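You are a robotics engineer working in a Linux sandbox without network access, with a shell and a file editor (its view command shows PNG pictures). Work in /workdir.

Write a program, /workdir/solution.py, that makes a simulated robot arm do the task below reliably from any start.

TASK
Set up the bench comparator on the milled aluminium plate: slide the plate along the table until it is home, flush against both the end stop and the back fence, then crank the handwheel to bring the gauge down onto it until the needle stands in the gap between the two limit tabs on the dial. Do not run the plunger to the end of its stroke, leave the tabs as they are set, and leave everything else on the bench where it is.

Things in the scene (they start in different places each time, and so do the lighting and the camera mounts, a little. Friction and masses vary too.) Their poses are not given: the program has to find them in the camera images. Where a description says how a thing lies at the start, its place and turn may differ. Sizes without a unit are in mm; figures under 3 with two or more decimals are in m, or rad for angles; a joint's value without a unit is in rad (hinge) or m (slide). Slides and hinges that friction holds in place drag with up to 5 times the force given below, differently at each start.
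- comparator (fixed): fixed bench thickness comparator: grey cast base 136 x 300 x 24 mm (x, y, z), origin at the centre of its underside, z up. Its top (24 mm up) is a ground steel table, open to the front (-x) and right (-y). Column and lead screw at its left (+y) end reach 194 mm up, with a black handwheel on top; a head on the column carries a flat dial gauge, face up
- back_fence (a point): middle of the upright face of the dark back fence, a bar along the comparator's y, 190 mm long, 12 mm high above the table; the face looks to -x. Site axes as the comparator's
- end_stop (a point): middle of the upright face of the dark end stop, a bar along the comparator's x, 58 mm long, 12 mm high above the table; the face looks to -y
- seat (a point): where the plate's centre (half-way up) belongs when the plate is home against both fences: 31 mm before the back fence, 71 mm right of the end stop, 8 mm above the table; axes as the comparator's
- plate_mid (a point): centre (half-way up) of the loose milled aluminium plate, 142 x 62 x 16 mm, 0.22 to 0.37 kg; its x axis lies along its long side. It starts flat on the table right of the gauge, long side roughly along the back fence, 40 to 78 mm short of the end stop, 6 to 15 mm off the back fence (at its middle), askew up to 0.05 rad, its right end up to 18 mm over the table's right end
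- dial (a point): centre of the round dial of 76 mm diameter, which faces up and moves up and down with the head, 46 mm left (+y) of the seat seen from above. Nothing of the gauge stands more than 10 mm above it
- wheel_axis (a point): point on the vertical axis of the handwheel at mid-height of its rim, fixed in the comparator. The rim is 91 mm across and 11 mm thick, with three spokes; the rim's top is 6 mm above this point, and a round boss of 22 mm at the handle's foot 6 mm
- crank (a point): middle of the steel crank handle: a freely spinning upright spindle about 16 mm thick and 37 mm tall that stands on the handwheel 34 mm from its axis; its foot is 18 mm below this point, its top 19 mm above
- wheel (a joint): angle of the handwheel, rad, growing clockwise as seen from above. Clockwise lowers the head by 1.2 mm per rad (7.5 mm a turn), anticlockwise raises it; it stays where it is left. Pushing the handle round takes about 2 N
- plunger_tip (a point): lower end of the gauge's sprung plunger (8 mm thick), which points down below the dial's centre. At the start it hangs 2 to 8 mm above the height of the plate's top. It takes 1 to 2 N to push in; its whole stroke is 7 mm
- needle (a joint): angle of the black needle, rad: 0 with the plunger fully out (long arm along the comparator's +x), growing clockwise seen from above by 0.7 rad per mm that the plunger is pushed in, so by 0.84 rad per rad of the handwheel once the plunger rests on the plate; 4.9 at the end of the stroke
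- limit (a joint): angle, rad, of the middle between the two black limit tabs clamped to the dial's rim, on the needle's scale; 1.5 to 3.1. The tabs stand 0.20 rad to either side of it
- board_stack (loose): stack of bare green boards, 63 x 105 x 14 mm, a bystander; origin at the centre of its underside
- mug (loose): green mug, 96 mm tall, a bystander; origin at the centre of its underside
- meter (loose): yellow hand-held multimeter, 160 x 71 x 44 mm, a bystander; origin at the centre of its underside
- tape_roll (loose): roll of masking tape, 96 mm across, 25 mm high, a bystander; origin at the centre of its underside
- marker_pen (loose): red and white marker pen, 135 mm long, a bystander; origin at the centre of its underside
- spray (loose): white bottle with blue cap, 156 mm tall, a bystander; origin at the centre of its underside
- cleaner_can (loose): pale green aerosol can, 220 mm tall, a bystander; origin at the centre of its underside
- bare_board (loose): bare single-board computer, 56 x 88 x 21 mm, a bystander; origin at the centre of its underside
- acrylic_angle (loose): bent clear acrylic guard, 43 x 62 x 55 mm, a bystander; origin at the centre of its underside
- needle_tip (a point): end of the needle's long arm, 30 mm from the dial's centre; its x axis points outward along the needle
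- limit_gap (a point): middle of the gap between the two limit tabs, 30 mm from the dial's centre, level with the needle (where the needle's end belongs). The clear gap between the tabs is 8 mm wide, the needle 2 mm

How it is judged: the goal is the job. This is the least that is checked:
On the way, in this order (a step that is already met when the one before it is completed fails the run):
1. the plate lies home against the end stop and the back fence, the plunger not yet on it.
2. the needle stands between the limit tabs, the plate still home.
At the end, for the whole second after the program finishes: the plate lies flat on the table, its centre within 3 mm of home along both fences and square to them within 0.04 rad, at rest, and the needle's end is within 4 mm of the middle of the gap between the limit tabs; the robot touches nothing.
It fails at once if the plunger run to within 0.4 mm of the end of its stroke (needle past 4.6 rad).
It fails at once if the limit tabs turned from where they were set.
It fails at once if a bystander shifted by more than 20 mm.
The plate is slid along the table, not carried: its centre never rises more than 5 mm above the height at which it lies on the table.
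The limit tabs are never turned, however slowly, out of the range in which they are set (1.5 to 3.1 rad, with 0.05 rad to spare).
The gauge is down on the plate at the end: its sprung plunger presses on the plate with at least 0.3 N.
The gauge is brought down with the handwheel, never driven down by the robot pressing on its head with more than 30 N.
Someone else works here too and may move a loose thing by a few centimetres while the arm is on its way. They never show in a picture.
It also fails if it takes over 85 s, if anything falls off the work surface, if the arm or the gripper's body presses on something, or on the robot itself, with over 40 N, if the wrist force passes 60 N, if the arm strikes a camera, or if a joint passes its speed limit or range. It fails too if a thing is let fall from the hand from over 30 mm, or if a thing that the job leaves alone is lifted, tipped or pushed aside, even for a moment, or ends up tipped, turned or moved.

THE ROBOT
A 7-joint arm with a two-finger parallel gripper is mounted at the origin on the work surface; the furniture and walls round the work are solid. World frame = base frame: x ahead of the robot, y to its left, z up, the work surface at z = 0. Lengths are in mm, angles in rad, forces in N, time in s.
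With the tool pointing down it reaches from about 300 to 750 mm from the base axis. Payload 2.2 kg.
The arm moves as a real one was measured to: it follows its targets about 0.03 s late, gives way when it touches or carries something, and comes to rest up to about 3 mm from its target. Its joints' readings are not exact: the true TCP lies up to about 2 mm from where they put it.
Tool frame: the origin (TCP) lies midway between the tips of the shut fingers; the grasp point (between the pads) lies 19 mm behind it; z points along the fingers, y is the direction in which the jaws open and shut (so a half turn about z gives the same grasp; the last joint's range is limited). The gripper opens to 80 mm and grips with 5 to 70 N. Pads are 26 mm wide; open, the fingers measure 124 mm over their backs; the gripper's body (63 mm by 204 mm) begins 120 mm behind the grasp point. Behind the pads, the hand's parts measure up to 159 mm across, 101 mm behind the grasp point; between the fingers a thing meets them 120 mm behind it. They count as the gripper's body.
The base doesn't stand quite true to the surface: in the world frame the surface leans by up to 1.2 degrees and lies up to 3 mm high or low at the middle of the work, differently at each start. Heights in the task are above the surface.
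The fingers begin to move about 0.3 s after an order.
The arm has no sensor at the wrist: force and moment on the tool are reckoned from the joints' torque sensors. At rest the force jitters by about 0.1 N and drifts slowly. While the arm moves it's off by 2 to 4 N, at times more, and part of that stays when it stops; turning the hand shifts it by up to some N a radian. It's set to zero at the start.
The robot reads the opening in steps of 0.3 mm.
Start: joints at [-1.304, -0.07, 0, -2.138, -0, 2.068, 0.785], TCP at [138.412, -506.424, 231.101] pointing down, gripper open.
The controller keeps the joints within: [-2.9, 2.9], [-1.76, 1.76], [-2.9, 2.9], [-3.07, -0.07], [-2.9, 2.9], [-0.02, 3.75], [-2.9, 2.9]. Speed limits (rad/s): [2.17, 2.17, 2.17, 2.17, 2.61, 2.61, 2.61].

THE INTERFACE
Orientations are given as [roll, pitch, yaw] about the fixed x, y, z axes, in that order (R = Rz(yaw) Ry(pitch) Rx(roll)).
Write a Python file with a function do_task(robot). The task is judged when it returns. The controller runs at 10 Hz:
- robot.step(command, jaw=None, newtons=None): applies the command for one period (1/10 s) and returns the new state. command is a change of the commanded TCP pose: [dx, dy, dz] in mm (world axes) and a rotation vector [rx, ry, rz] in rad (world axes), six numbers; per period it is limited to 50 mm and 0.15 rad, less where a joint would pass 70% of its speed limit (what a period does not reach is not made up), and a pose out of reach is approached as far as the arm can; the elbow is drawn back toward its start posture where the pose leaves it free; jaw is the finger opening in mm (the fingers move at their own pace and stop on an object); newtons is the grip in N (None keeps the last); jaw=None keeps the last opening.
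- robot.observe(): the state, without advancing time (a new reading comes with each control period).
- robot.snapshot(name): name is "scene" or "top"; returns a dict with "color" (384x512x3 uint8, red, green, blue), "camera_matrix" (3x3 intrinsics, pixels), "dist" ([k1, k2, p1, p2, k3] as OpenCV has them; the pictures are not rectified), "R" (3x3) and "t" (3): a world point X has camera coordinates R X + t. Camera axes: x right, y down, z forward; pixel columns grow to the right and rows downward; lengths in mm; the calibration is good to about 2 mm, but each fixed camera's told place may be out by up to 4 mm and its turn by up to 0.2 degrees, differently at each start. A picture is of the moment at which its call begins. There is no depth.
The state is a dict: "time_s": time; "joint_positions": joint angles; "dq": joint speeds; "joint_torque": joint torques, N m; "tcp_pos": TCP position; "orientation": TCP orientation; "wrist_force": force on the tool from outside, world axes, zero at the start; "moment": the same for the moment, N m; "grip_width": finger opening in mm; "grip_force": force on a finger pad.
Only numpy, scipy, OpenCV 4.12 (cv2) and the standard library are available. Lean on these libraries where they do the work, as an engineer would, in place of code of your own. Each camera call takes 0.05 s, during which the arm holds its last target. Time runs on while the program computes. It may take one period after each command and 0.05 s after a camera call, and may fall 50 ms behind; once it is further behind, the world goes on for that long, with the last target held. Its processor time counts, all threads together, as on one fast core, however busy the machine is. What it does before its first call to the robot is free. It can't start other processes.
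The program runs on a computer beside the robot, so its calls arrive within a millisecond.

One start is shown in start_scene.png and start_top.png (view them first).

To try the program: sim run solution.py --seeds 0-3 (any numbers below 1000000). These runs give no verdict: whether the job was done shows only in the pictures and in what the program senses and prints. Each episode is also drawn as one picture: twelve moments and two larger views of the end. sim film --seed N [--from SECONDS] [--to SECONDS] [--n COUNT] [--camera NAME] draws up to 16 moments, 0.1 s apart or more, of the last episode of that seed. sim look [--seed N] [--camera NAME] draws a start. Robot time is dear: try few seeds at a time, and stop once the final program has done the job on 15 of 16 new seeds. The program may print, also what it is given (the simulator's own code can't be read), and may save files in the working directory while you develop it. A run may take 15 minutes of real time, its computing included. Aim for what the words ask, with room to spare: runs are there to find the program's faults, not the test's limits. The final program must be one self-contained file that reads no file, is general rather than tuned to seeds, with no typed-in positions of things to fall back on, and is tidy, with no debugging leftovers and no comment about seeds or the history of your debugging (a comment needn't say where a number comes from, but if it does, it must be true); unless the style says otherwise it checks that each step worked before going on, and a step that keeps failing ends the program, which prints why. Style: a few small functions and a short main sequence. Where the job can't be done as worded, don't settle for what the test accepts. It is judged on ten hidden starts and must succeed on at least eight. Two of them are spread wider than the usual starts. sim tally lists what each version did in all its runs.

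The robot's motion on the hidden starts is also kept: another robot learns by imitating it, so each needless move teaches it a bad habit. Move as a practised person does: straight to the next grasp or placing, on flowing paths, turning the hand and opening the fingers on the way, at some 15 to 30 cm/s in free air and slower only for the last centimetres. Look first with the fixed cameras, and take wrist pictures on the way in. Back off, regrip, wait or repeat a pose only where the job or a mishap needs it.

View /workdir/start_scene.png

View /workdir/start_top.png

```bash
cd /workdir; ls -la; sim --help; sim run --help; sim look --help; sim film --help; nproc; python3 -c "import cv2, scipy; print(cv2.__version__)"
```

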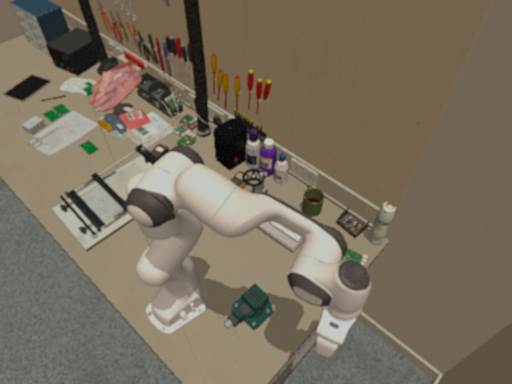

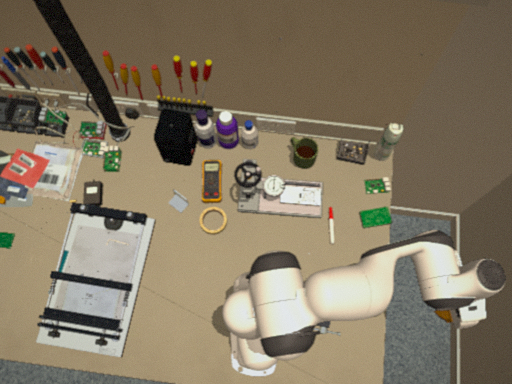

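```text
total 628
drwxr-xr-x  3 agent agent   4096 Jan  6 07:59 .
drwxr-xr-x 23 root  root    4096 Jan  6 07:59 ..
drwxr-xr-x  2 agent agent   4096 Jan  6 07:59 pics
-rw-r--r--  1 agent agent 283501 Jan  1  1970 start_scene.png
-rw-r--r--  1 agent agent 341886 Jan  1  1970 start_top.png
usage: sim [-h] {run,look,film,tally} ...

positional arguments:
  {run,look,film,tally}

options:
  -h, --help            show this help message and exit
usage: sim run [-h] [--seeds SEEDS] [--film] program

positional arguments:
  program

options:
  -h, --help     show this help message and exit
  --seeds SEEDS
  --film
usage: sim look [-h] [--seed SEED] [--camera CAMERA]

options:
  -h, --help       show this help message and exit
  --seed SEED
  --camera CAMERA
usage: sim film [-h] [--seed SEED] [--from START] [--to STOP] [--n N]
                [--camera CAMERA]

options:
  -h, --help       show this help message and exit
  --seed SEED
  --from START
  --to STOP
  --n N
  --camera CAMERA
4
4.12.0
```

```bash
cd /workdir; mkdir -p data; cat > grab.py <<'E'
import pickle, numpy as np, time,os
def do_task(robot):
    s=robot.observe()
    out={'state':s,'top':[robot.snapshot('top') for _ in range(6)],'scene':[robot.snapshot('scene') for _ in range(3)]}
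    n=len(os.listdir('data'))
    pickle.dump(out,open('data/g%03d.pkl'%n,'wb'))
    print(n,s)
    for c in('top','scene'):
        d=out[c][0]; print(c,d['camera_matrix'],d['dist'],d['R'],-np.array(d['R']).T@d['t'])
E
time sim run grab.py --seeds 0-3; ls data pics; sim tally
```

```text
seed 0: ran (1.75 s)
  peaks (forces smoothed over 0.04 s; joint_speed as a share of its limit): {'wrist_N': 0.06, 'joint_speed': 0.0}
  printed:
    0 {'time_s': 0.0, 'joint_positions': array([-1.30400122e+00, -7.08731632e-02,  2.22363697e-05, -2.13992310e+00,
           -2.28696104e-07,  2.06772644e+00,  7.85002596e-01]), 'dq': array([-6.55828008e-04, -4.52355020e-04, -5.64700805e-04,  3.13637397e-05,
           -1.14568851e-04,  9.45126894e-04,  3.72504062e-04]), 'joint_torque': array([ -0.08515441, -27.68305062,  -0.15268344,  23.42016551,
             0.55594182,   2.65542155,  -0.07122144]), 'tcp_pos': array([ 138.22261227, -505.69087048,  230.59156474]), 'orientation': array([ 3.14159087e+00,  1.32349276e-03, -1.30398153e+00]), 'wrist_force': array([0., 0., 0.]), 'moment': array([-0.00212999, -0.00137776, -0.00320384]), 'grip_force': 0.0, 'grip_width': 80.598}
    top [[485.35469029   0.         266.08186053]
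     [  0.         485.35469029 190.62940308]
     [  0.           0.           1.        ]] [-0.00813174  0.          0.          0.          0.        ] [[ 0.09737554 -0.99520695 -0.00900747]
     [-0.93328519 -0.08816582 -0.34814587]
     [ 0.34568304  0.04230743 -0.9373971 ]] [-102.67390587  -15.17084622 1664.89366014]
    scene [[392.96348625   0.         259.45903769]
     [  0.         392.96348625 194.39496195]
     [  0.           0.           1.        ]] [-0.01058092  0.          0.          0.          0.        ] [[ 0.64070166 -0.76719103 -0.03032001]
     [-0.59909619 -0.47484305 -0.64467654]
     [ 0.48019281  0.43120993 -0.76385395]] [-302.1275881  -629.73453438 1310.61125887]
seed 1: ran (1.75 s)
  peaks (forces smoothed over 0.04 s; joint_speed as a share of its limit): {'wrist_N': 0.09, 'joint_speed': 0.0}
  printed:
    1 {'time_s': 0.0, 'joint_positions': array([-1.30399963e+00, -7.08672661e-02,  1.78026524e-05, -2.13992221e+00,
            4.76094801e-06,  2.06773211e+00,  7.84999427e-01]), 'dq': array([-5.05826586e-04, -1.82633496e-04,  4.84819942e-04,  7.48244333e-05,
            3.70159974e-04,  2.07621813e-04,  1.19901374e-04]), 'joint_torque': array([  0.45071008, -27.8785641 ,   0.41477663,  23.37207579,
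             0.56936177,   2.64033309,  -0.07276779]), 'tcp_pos': array([ 138.2227395 , -505.69243407,  230.58937959]), 'orientation': array([-3.14158973e+00,  1.32283521e-03, -1.30398357e+00]), 'wrist_force': array([0., 0., 0.]), 'moment': array([ 0.00316158, -0.00723356,  0.00214012]), 'grip_force': 0.0, 'grip_width': 80.598}
    top [[485.35469029   0.         266.08186053]
     [  0.         485.35469029 190.62940308]
     [  0.           0.           1.        ]] [-0.00813174  0.          0.          0.          0.        ] [[ 0.05938987 -0.99819873 -0.00849314]
     [-0.94828259 -0.0537582  -0.3128421 ]
     [ 0.31182201  0.02663355 -0.94976718]] [ -73.44250222   -6.25909733 1668.37123525]
    scene [[392.96348625   0.         259.45903769]
     [  0.         392.96348625 194.39496195]
     [  0.           0.           1.        ]] [-0.01058092  0.          0.          0.          0.        ] [[ 0.65119092 -0.7588052  -0.01284718]
     [-0.59061714 -0.4960797  -0.63645607]
     [ 0.47657296  0.42204218 -0.77120595]] [-265.31476732 -595.853127   1332.13358083]
seed 2: ran (1.75 s)
  peaks (forces smoothed over 0.04 s; joint_speed as a share of its limit): {'wrist_N': 0.05, 'joint_speed': 0.0}
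  printed:
    2 {'time_s': 0.0, 'joint_positions': array([-1.30399753e+00, -7.08725383e-02,  3.43237196e-05, -2.13992383e+00,
           -2.76280933e-06,  2.06773132e+00,  7.85000385e-01]), 'dq': array([ 4.61088089e-04,  5.32407725e-04,  4.36026997e-04,  6.46988584e-05,
            3.44073393e-04, -1.12509610e-04,  5.79496183e-05]), 'joint_torque': array([ -0.21708166, -27.63773123,  -0.29767361,  23.43042533,
             0.55489397,   2.65926503,  -0.0748282 ]), 'tcp_pos': array([ 138.23022689, -505.68998109,  230.59132456]), 'orientation': array([ 3.14158780e+00,  1.31997249e-03, -1.30396236e+00]), 'wrist_force': array([0., 0., 0.]), 'moment': array([ 0.00079623,  0.004154  , -0.00226243]), 'grip_force': 0.0, 'grip_width': 80.598}
    top [[485.35469029   0.         266.08186053]
     [  0.         485.35469029 190.62940308]
     [  0.           0.           1.        ]] [-0.00813174  0.          0.          0.          0.        ] [[ 0.07276626 -0.99704389 -0.0246689 ]
     [-0.93654509 -0.05980484 -0.34540798]
     [ 0.3429116   0.04823759 -0.93812833]] [-122.41232124  -38.02556384 1682.77793141]
    scene [[392.96348625   0.         259.45903769]
     [  0.         392.96348625 194.39496195]
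     [  0.           0.           1.        ]] [-0.01058092  0.          0.          0.          0.        ] [[ 0.65596956 -0.75476338 -0.00601536]
     [-0.57650679 -0.49586982 -0.64942516]
     [ 0.48717949  0.42947103 -0.76040172]] [-311.25510728 -635.32529478 1313.12700686]
seed 3: ran (1.75 s)
  peaks (forces smoothed over 0.04 s; joint_speed as a share of its limit): {'wrist_N': 0.11, 'joint_speed': 0.0}
  printed:
    3 {'time_s': 0.0, 'joint_positions': array([-1.30400570e+00, -7.08675804e-02,  5.19216655e-05, -2.13992143e+00,
           -6.85728138e-07,  2.06773026e+00,  7.85001020e-01]), 'dq': array([ 1.09299322e-04,  3.97878172e-04, -8.83316662e-05,  1.63311513e-04,
            2.13244533e-04, -1.14598038e-04,  1.06678177e-04]), 'joint_torque': array([ -0.58453119, -27.95778597,  -0.69383775,  23.34048031,
             0.54240591,   2.63444219,  -0.06678166]), 'tcp_pos': array([ 138.23536348, -505.68876386,  230.58974872]), 'orientation': array([ 3.14158837e+00,  1.32358224e-03, -1.30395460e+00]), 'wrist_force': array([0., 0., 0.]), 'moment': array([-0.00210417, -0.00292518, -0.00447311]), 'grip_force': 0.0, 'grip_width': 80.598}
    top [[485.35469029   0.         266.08186053]
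     [  0.         485.35469029 190.62940308]
     [  0.           0.           1.        ]] [-0.00813174  0.          0.          0.          0.        ] [[ 0.10406189 -0.99455408 -0.00577073]
     [-0.93076462 -0.09533944 -0.35296971]
     [ 0.35049729  0.04210188 -0.93561695]] [-134.25510016  -24.84513931 1667.72683729]
    scene [[392.96348625   0.         259.45903769]
     [  0.         392.96348625 194.39496195]
     [  0.           0.           1.        ]] [-0.01058092  0.          0.          0.          0.        ] [[ 0.68032085 -0.73241658  0.02700924]
     [-0.5395652  -0.52544641 -0.65785672]
     [ 0.49601707  0.4329804  -0.75265865]] [-323.8955947  -613.38928522 1308.61497106]
4 run
data:
g000.pkl
g001.pkl
g002.pkl
g003.pkl

pics:
version 1, grab.py: 4 runs, on seeds 0-3; peak wrist force 0 N, highest fall 0 mm, largest shift of a thing to be left alone 0 mm
The program as it stands hasn't run.

real	0m11.309s
user	0m0.022s
sys	0m0.000s
```

```bash
cd /workdir; cat > v.py <<'E'
import pickle,numpy as np,cv2,sys
def proj(d,X):
    p,_=cv2.projectPoints(np.array(X,float).reshape(-1,3),cv2.Rodrigues(np.array(d['R']))[0],np.array(d['t'],float),np.array(d['camera_matrix']),np.array(d['dist']));return p.reshape(-1,2)
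rows=[]
for i in range(4):
    g=pickle.load(open('data/g%03d.pkl'%i,'rb'))
    a=np.mean([d['color'] for d in g['top']],0)
    print(np.std([d['color'] for d in g['top']],0).mean())
    u,v=proj(g['top'][0],[500,0,24])[0].astype(int);print(u,v)
    c=a[v-50:v+50,u-70:u+70]
    rows.append(cv2.resize(c,None,fx=6,fy=6,interpolation=cv2.INTER_CUBIC))
cv2.imwrite('o.png',np.vstack([np.hstack(rows[:2]),np.hstack(rows[2:])]).clip(0,255).astype('u1')[...,::-1])
E
python3 v.py; sim look --seed 0 --camera foo; sim look --seed 0
```

View /workdir/o.png

```text
2.167527310602436
282 192
2.252059195498919
277 182
2.25114200194482
279 187
2.19512504206598
280 187
picture: /workdir/pics/look_2.png
refused: cameras: scene, top
```

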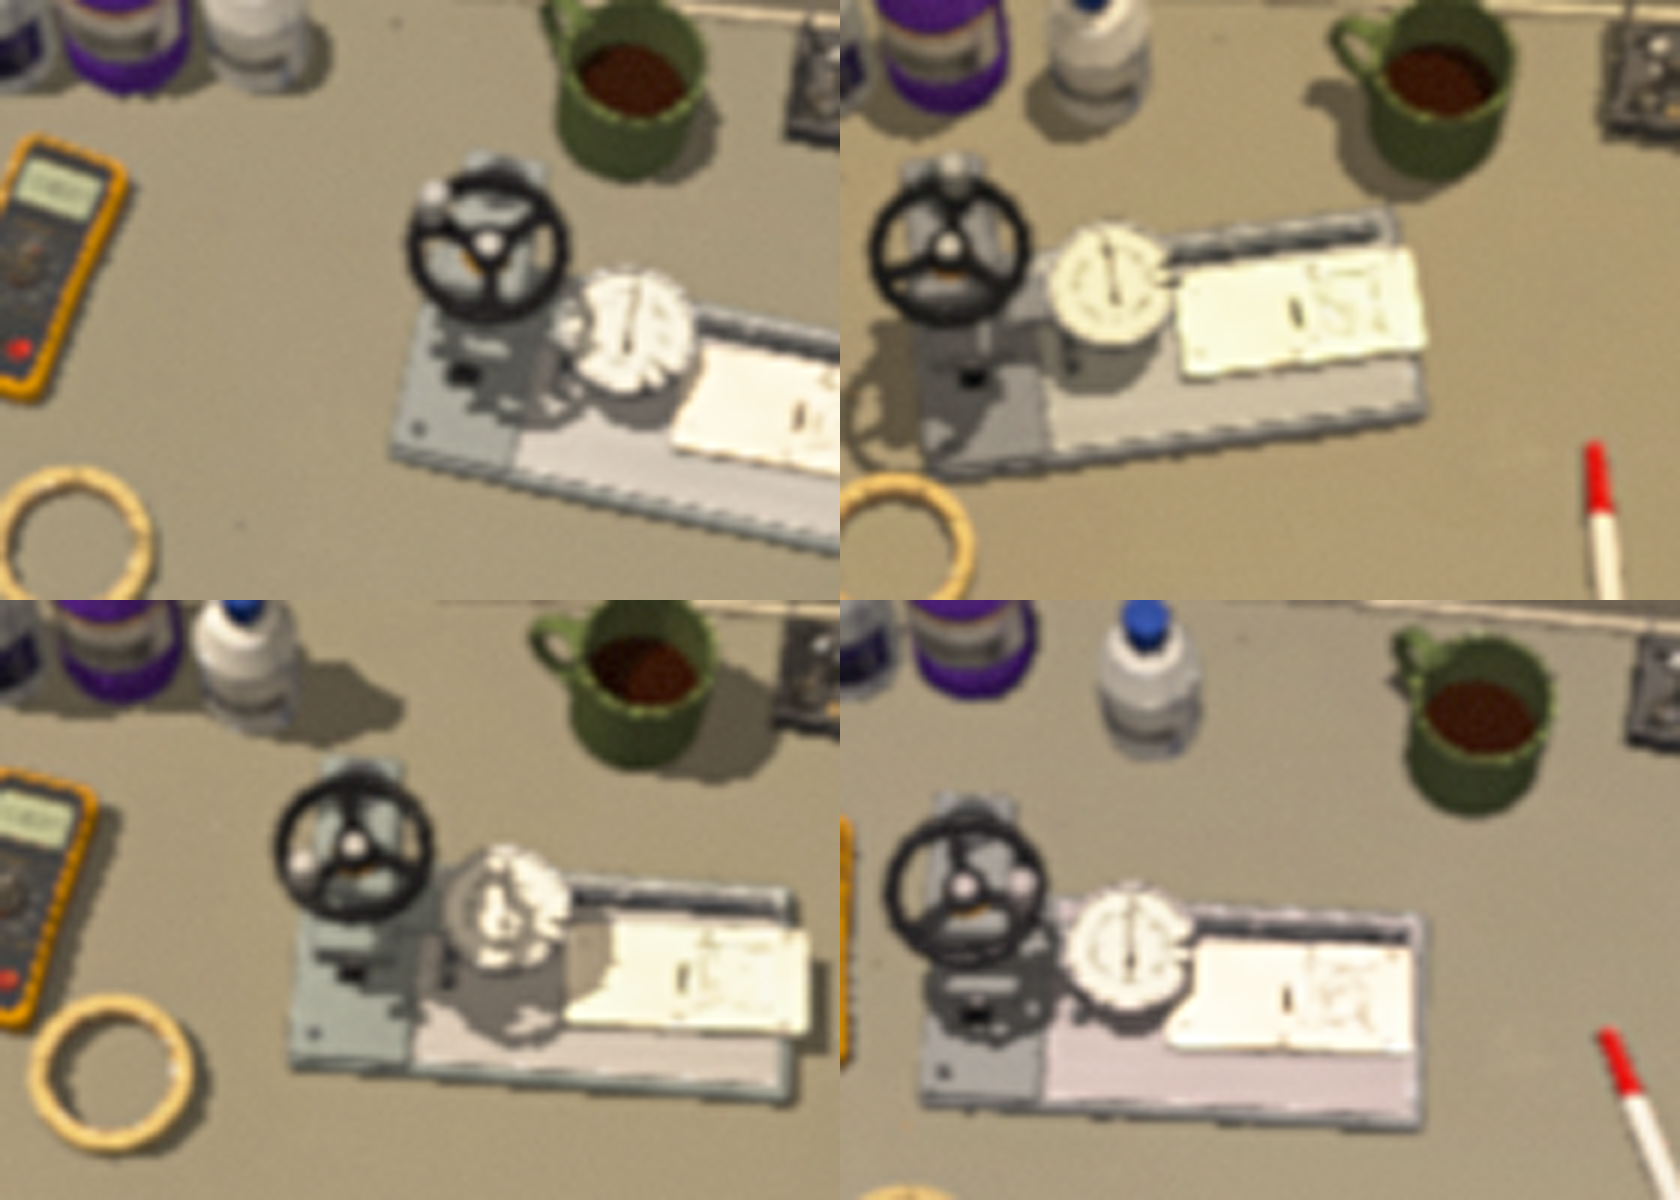

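```bash
cd /workdir; python3 -c "
import cv2;print(cv2.imread('pics/look_2.png').shape)"; sim look --seed 1 --camera top; sim look --seed 1 --camera scene; ls pics
cat > v2.py <<'E'
import pickle,numpy as np,cv2,sys
from v import proj
rows=[]
for i in range(4):
    g=pickle.load(open('data/g%03d.pkl'%i,'rb'))
    a=np.mean([d['color'] for d in g['scene']],0)
    u,v=proj(g['scene'][0],[500,0,24])[0].astype(int);print(u,v)
    c=a[v-50:v+50,u-70:u+70]
    rows.append(cv2.resize(c,None,fx=6,fy=6,interpolation=cv2.INTER_CUBIC))
cv2.imwrite('o2.png',np.vstack([np.hstack(rows[:2]),np.hstack(rows[2:])]).clip(0,255).astype('u1')[...,::-1])
E
python3 v2.py
```

View /workdir/pics/look_2.png

View /workdir/o2.png

```text
(384, 512, 3)
picture: /workdir/pics/look_3.png
picture: /workdir/pics/look_4.png
look_2.png
look_3.png
look_4.png
2.167527310602436
282 192
2.252059195498919
277 182
2.25114200194482
279 187
2.19512504206598
280 187
276 206
274 214
273 207
277 213
```

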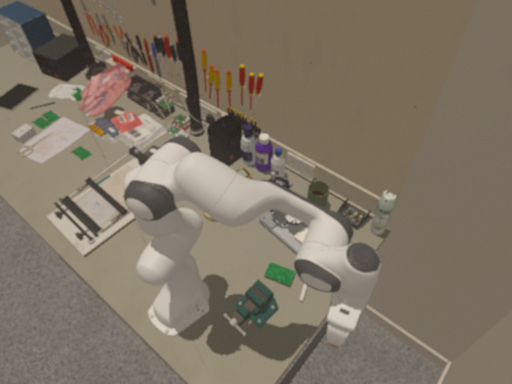

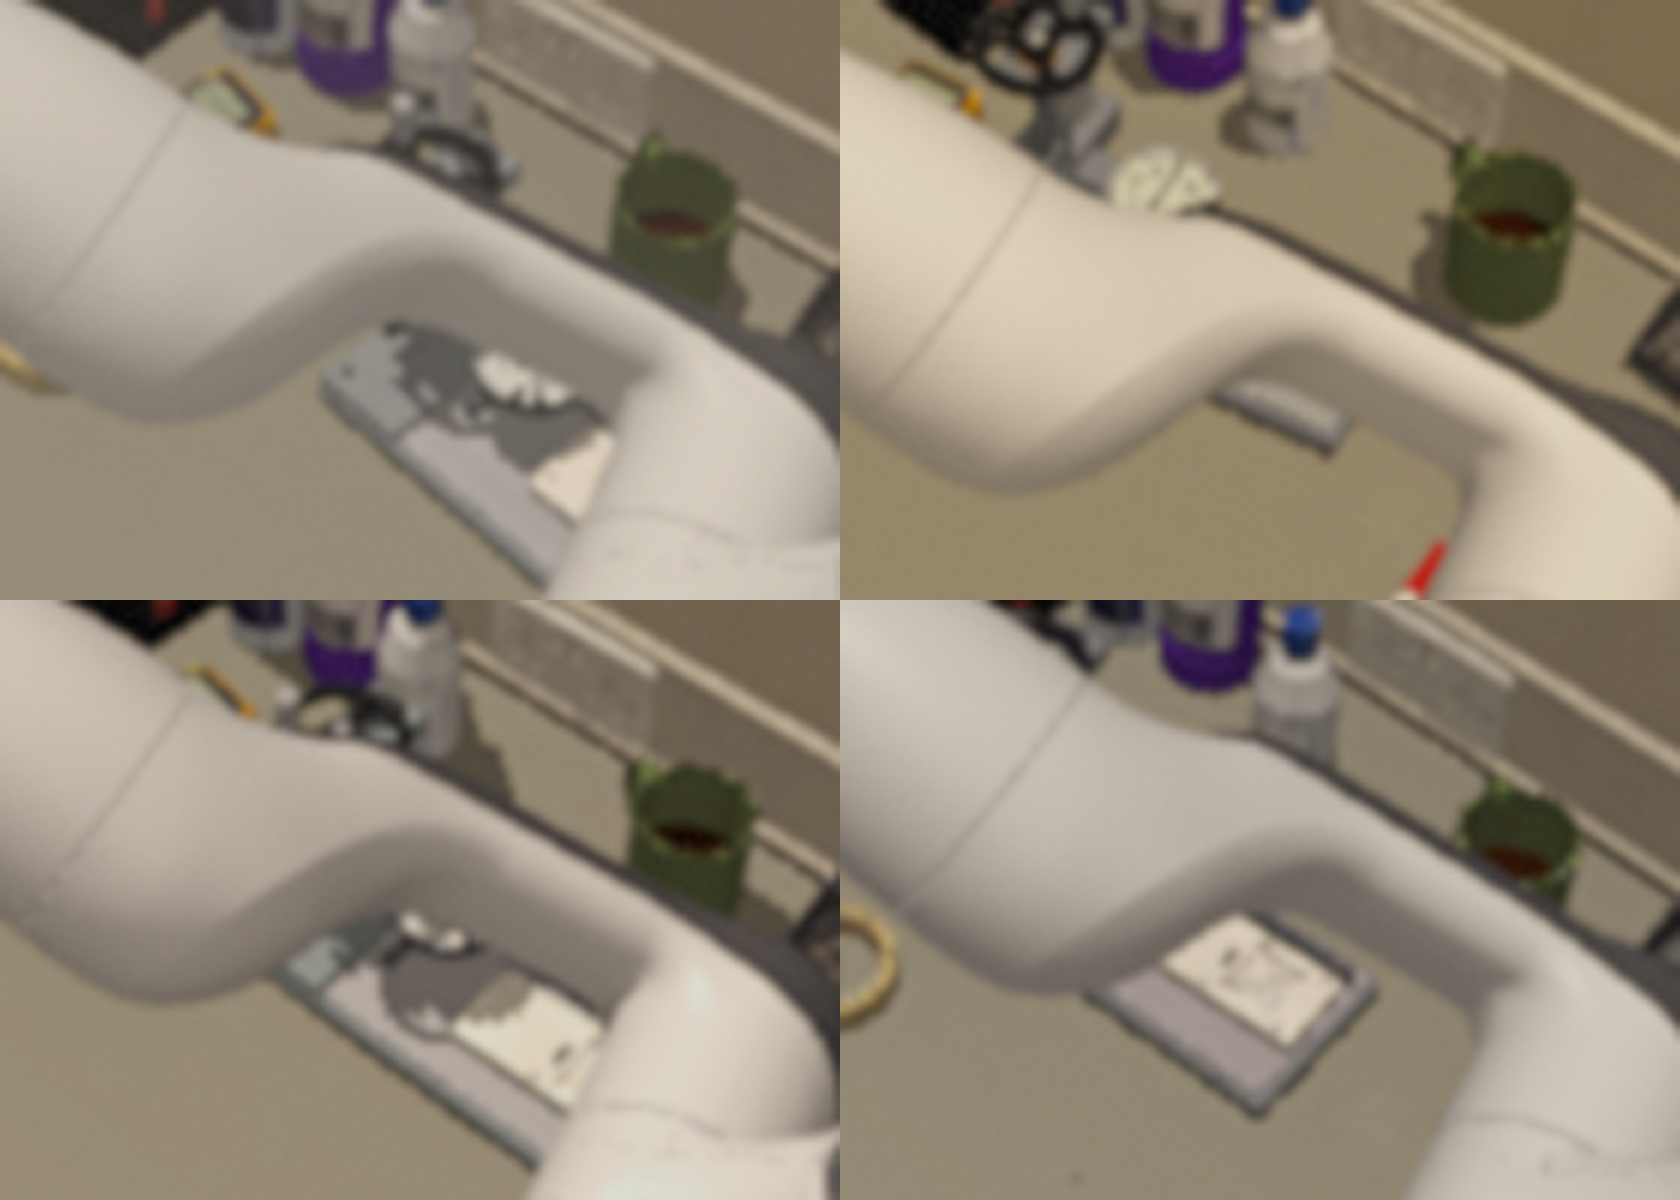

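```bash
cd /workdir; cat > sweep.py <<'E'
import pickle, numpy as np, os
def do_task(robot):
    s=robot.observe(); log=[]
    first={'top':[robot.snapshot('top') for _ in range(4)]}
    p=s['tcp_pos'].copy(); yaw=s['orientation'][2]
    def go(q,y,n,jaw=None):
        nonlocal p,yaw
        p0,y0=p.copy(),yaw
        for i in range(1,n+1):
            u=i/n;u=u*u*(3-2*u)
            pn=p0+(np.array(q)-p0)*u; yn=y0+(y-y0)*u
            s=robot.step([*(pn-p),0,0,yn-yaw],jaw=jaw); p,yaw=pn,yn
            log.append(dict(s=s,cmd=p.copy(),yaw=yaw,**({c:robot.snapshot(c) for c in(('top',) if i%2 else ('scene',))})))
    go([420,-180,300],-0.5,22)
    go([480,60,320],-1.57,16,jaw=40)
    last={c:[robot.snapshot(c) for _ in range(4)] for c in('top','scene')}
    n=len(os.listdir('data'))
    pickle.dump(dict(first=first,log=log,last=last),open('data/s%03d.pkl'%n,'wb'))
    print(n)
    if n==4:
      for l in log: print(round(l['s']['time_s'],2),l['cmd'].round(1),(l['s']['tcp_pos']-l['cmd']).round(1),l['s']['wrist_force'].round(1),l['s']['grip_width'])
E
sim run sweep.py --seeds 4-7; ls pics
```

```text
seed 4: ran (7.6 s)
  peaks (forces smoothed over 0.04 s; joint_speed as a share of its limit): {'wrist_N': 2.22, 'joint_speed': 0.56}
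  printed:
    4
    0.3 [ 139.9 -503.7  231. ] [-1.  -1.8 -0.4] [ 0.5 -0.4  0.4] 80.598
    0.45 [ 144.8 -498.1  232.2] [-2.  -4.6 -1. ] [ 0.5  0.4 -0.2] 80.598
    0.6 [ 152.5 -489.2  234.1] [-2.8 -5.6 -0.9] [ 1.2 -0.1 -0.4] 80.598
    0.75 [ 162.8 -477.3  236.6] [-3.8 -6.7 -1. ] [ 0.8 -0.2  0. ] 80.598
    0.9 [ 175.3 -462.9  239.7] [-4.3 -7.7 -1.2] [ 1.3 -1.1 -0.7] 80.598
    1.05 [ 189.7 -446.2  243.3] [-4.8 -8.3 -1.2] [ 0.7 -1.2  0.7] 80.598
    1.2 [ 205.6 -427.8  247.2] [-5.2 -8.9 -1.4] [-0.4 -1.9 -1. ] 80.598
    1.35 [ 222.9 -407.8  251.4] [-5.5 -9.3 -1.4] [-0.6 -2.1  0.4] 80.598
    1.5 [ 241.1 -386.8  255.9] [-5.8 -9.6 -1.5] [ 0.5 -3.  -0.3] 80.598
    1.65 [ 260.  -365.   260.6] [-5.9 -9.7 -1.5] [ 1.  -3.8 -1.9] 80.598
    1.8 [ 279.1 -342.8  265.3] [-6.  -9.7 -1.6] [-0.1 -3.  -0.3] 80.598
    1.95 [ 298.3 -320.7  270. ] [-5.9 -9.6 -1.6] [-0.  -2.2  0.1] 80.598
    2.1 [ 317.1 -298.9  274.7] [-5.9 -9.3 -1.9] [-0.3 -2.8  0.6] 80.598
    2.25 [ 335.3 -277.9  279.1] [-6.  -8.7 -2.6] [ 1.1 -1.6 -0.9] 80.598
    2.4 [ 352.6 -257.9  283.4] [-5.6 -8.4 -2.2] [ 1.8 -2.9 -0.2] 80.598
    2.55 [ 368.6 -239.5  287.3] [-5.7 -7.6 -1.9] [ 1.3 -3.9 -0.1] 80.598
    2.7 [ 383.  -222.8  290.9] [-5.5 -6.6 -1.4] [ 1.7 -1.4 -0. ] 80.598
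    2.85 [ 395.4 -208.4  294. ] [-4.6 -6.  -1.6] [ 2.3 -2.3 -0.7] 80.598
    3.0 [ 405.7 -196.5  296.5] [-3.7 -5.  -1.3] [ 2.5 -2.8 -0.4] 80.598
    3.15 [ 413.4 -187.6  298.4] [-2.6 -3.6 -1. ] [ 2.6 -1.   0.1] 80.598
    3.3 [ 418.3 -182.   299.6] [-1.2 -1.9 -0.8] [ 3.7 -1.   1. ] 80.598
    3.45 [ 420. -180.  300.] [ 0.  -0.4 -0.5] [ 5.7 -1.7  0.3] 80.598
    3.6 [ 420.7 -177.3  300.2] [-0.  -1.8 -0.5] [ 5.2 -1.6  0.2] 80.598
    3.75 [ 422.6 -169.7  300.9] [-0.2 -4.4 -1.1] [ 2.6 -1.1  0. ] 80.598
    3.9 [ 425.5 -157.9  301.8] [-0.3 -6.6 -1.3] [ 3.3 -1.3 -1.8] 74.214
    4.05 [ 429.4 -142.5  303.1] [-0.4 -7.6 -0.5] [ 3.3 -2.   0.2] 59.85
    4.2 [ 433.9 -124.3  304.6] [-0.5 -8.4 -0.6] [ 4.3 -2.9 -0.2] 44.954
    4.35 [ 439.  -104.1  306.3] [-0.8 -9.1 -1.1] [ 1.7 -2.9  0.5] 40.166
    4.5 [444.4 -82.4 308.1] [-1.2 -9.3 -1.5] [ 2.8 -1.8  0. ] 39.900000000000006
    4.65 [450. -60. 310.] [-1.2 -9.6 -1.3] [ 2.2 -2.1  0.3] 39.900000000000006
    4.8 [455.6 -37.6 311.9] [-1.7 -9.5 -1. ] [ 0.7 -2.6 -0.3] 39.900000000000006
    4.95 [461.  -15.9 313.7] [-2.  -9.2 -0.8] [ 0.3 -2.2 -0.1] 39.900000000000006
    5.1 [466.1   4.3 315.4] [-1.6 -8.8 -1. ] [ 1.  -0.9 -0.7] 39.900000000000006
    5.25 [470.6  22.5 316.9] [-1.4 -7.8 -0.8] [-0.2 -0.8  0.6] 39.900000000000006
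    5.4 [474.5  37.9 318.2] [-1.1 -6.1 -0.7] [1.2 1.3 0.6] 39.900000000000006
    5.55 [477.4  49.7 319.1] [-0.7 -4.6 -0.6] [-0.3  0.9 -0. ] 39.900000000000006
    5.7 [479.3  57.3 319.8] [-0.2 -3.  -0.5] [1.3 1.  0.1] 39.900000000000006
    5.85 [480.  60. 320.] [ 0.3 -0.9 -0.5] [0.9 1.5 0. ] 39.900000000000006
seed 5: ran (7.6 s)
  peaks (forces smoothed over 0.04 s; joint_speed as a share of its limit): {'wrist_N': 2.22, 'joint_speed': 0.56}
  printed:
    5
seed 6: ran (7.6 s)
  peaks (forces smoothed over 0.04 s; joint_speed as a share of its limit): {'wrist_N': 2.22, 'joint_speed': 0.56}
  printed:
    6
seed 7: ran (7.6 s)
  peaks (forces smoothed over 0.04 s; joint_speed as a share of its limit): {'wrist_N': 2.22, 'joint_speed': 0.56}
  printed:
    7
seed 4 drawn, picture: /workdir/pics/film_8_4.png
seed 5 drawn, picture: /workdir/pics/film_8_5.png
seed 6 drawn, picture: /workdir/pics/film_8_6.png
seed 7 drawn, picture: /workdir/pics/film_8_7.png
4 run
film_8_4.png
film_8_5.png
film_8_6.png
film_8_7.png
look_2.png
look_3.png
look_4.png
```

View /workdir/pics/film_8_4.png

```bash
cd /workdir; cat > u.py <<'E'
import pickle,numpy as np,cv2
def proj(d,X):
    p,_=cv2.projectPoints(np.array(X,float).reshape(-1,3),cv2.Rodrigues(np.array(d['R']))[0],np.array(d['t'],float),np.array(d['camera_matrix']),np.array(d['dist']));return p.reshape(-1,2)
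def load(n): return pickle.load(open('data/'+n+'.pkl','rb'))
def avg(L): d=dict(L[0]); d['color']=np.mean([x['color'] for x in L],0).astype('f4'); return d
def crop(d,X,w,h,f):
    u,v=proj(d,X)[0].astype(int)
    return cv2.resize(d['color'][v-h:v+h,u-w:u+w].astype('f4'),None,fx=f,fy=f,interpolation=cv2.INTER_CUBIC)
def save(ims,n,name='o.png'):
    ims=list(ims)
    while len(ims)%n: ims.append(ims[0]*0)
    cv2.imwrite(name,np.vstack([np.hstack(ims[i:i+n]) for i in range(0,len(ims),n)]).clip(0,255).astype('u1')[...,::-1])
E
python3 -c "
from u import *
ims=[]
for i in range(4,8):
    g=load('s%03d'%i)
    ims+=[crop(d,[500,0,100],65,50,4.5) for d in (avg(g['first']['top']),avg(g['last']['top']),avg(g['last']['scene']))]
save(ims,3)
"
```

View /workdir/o.png

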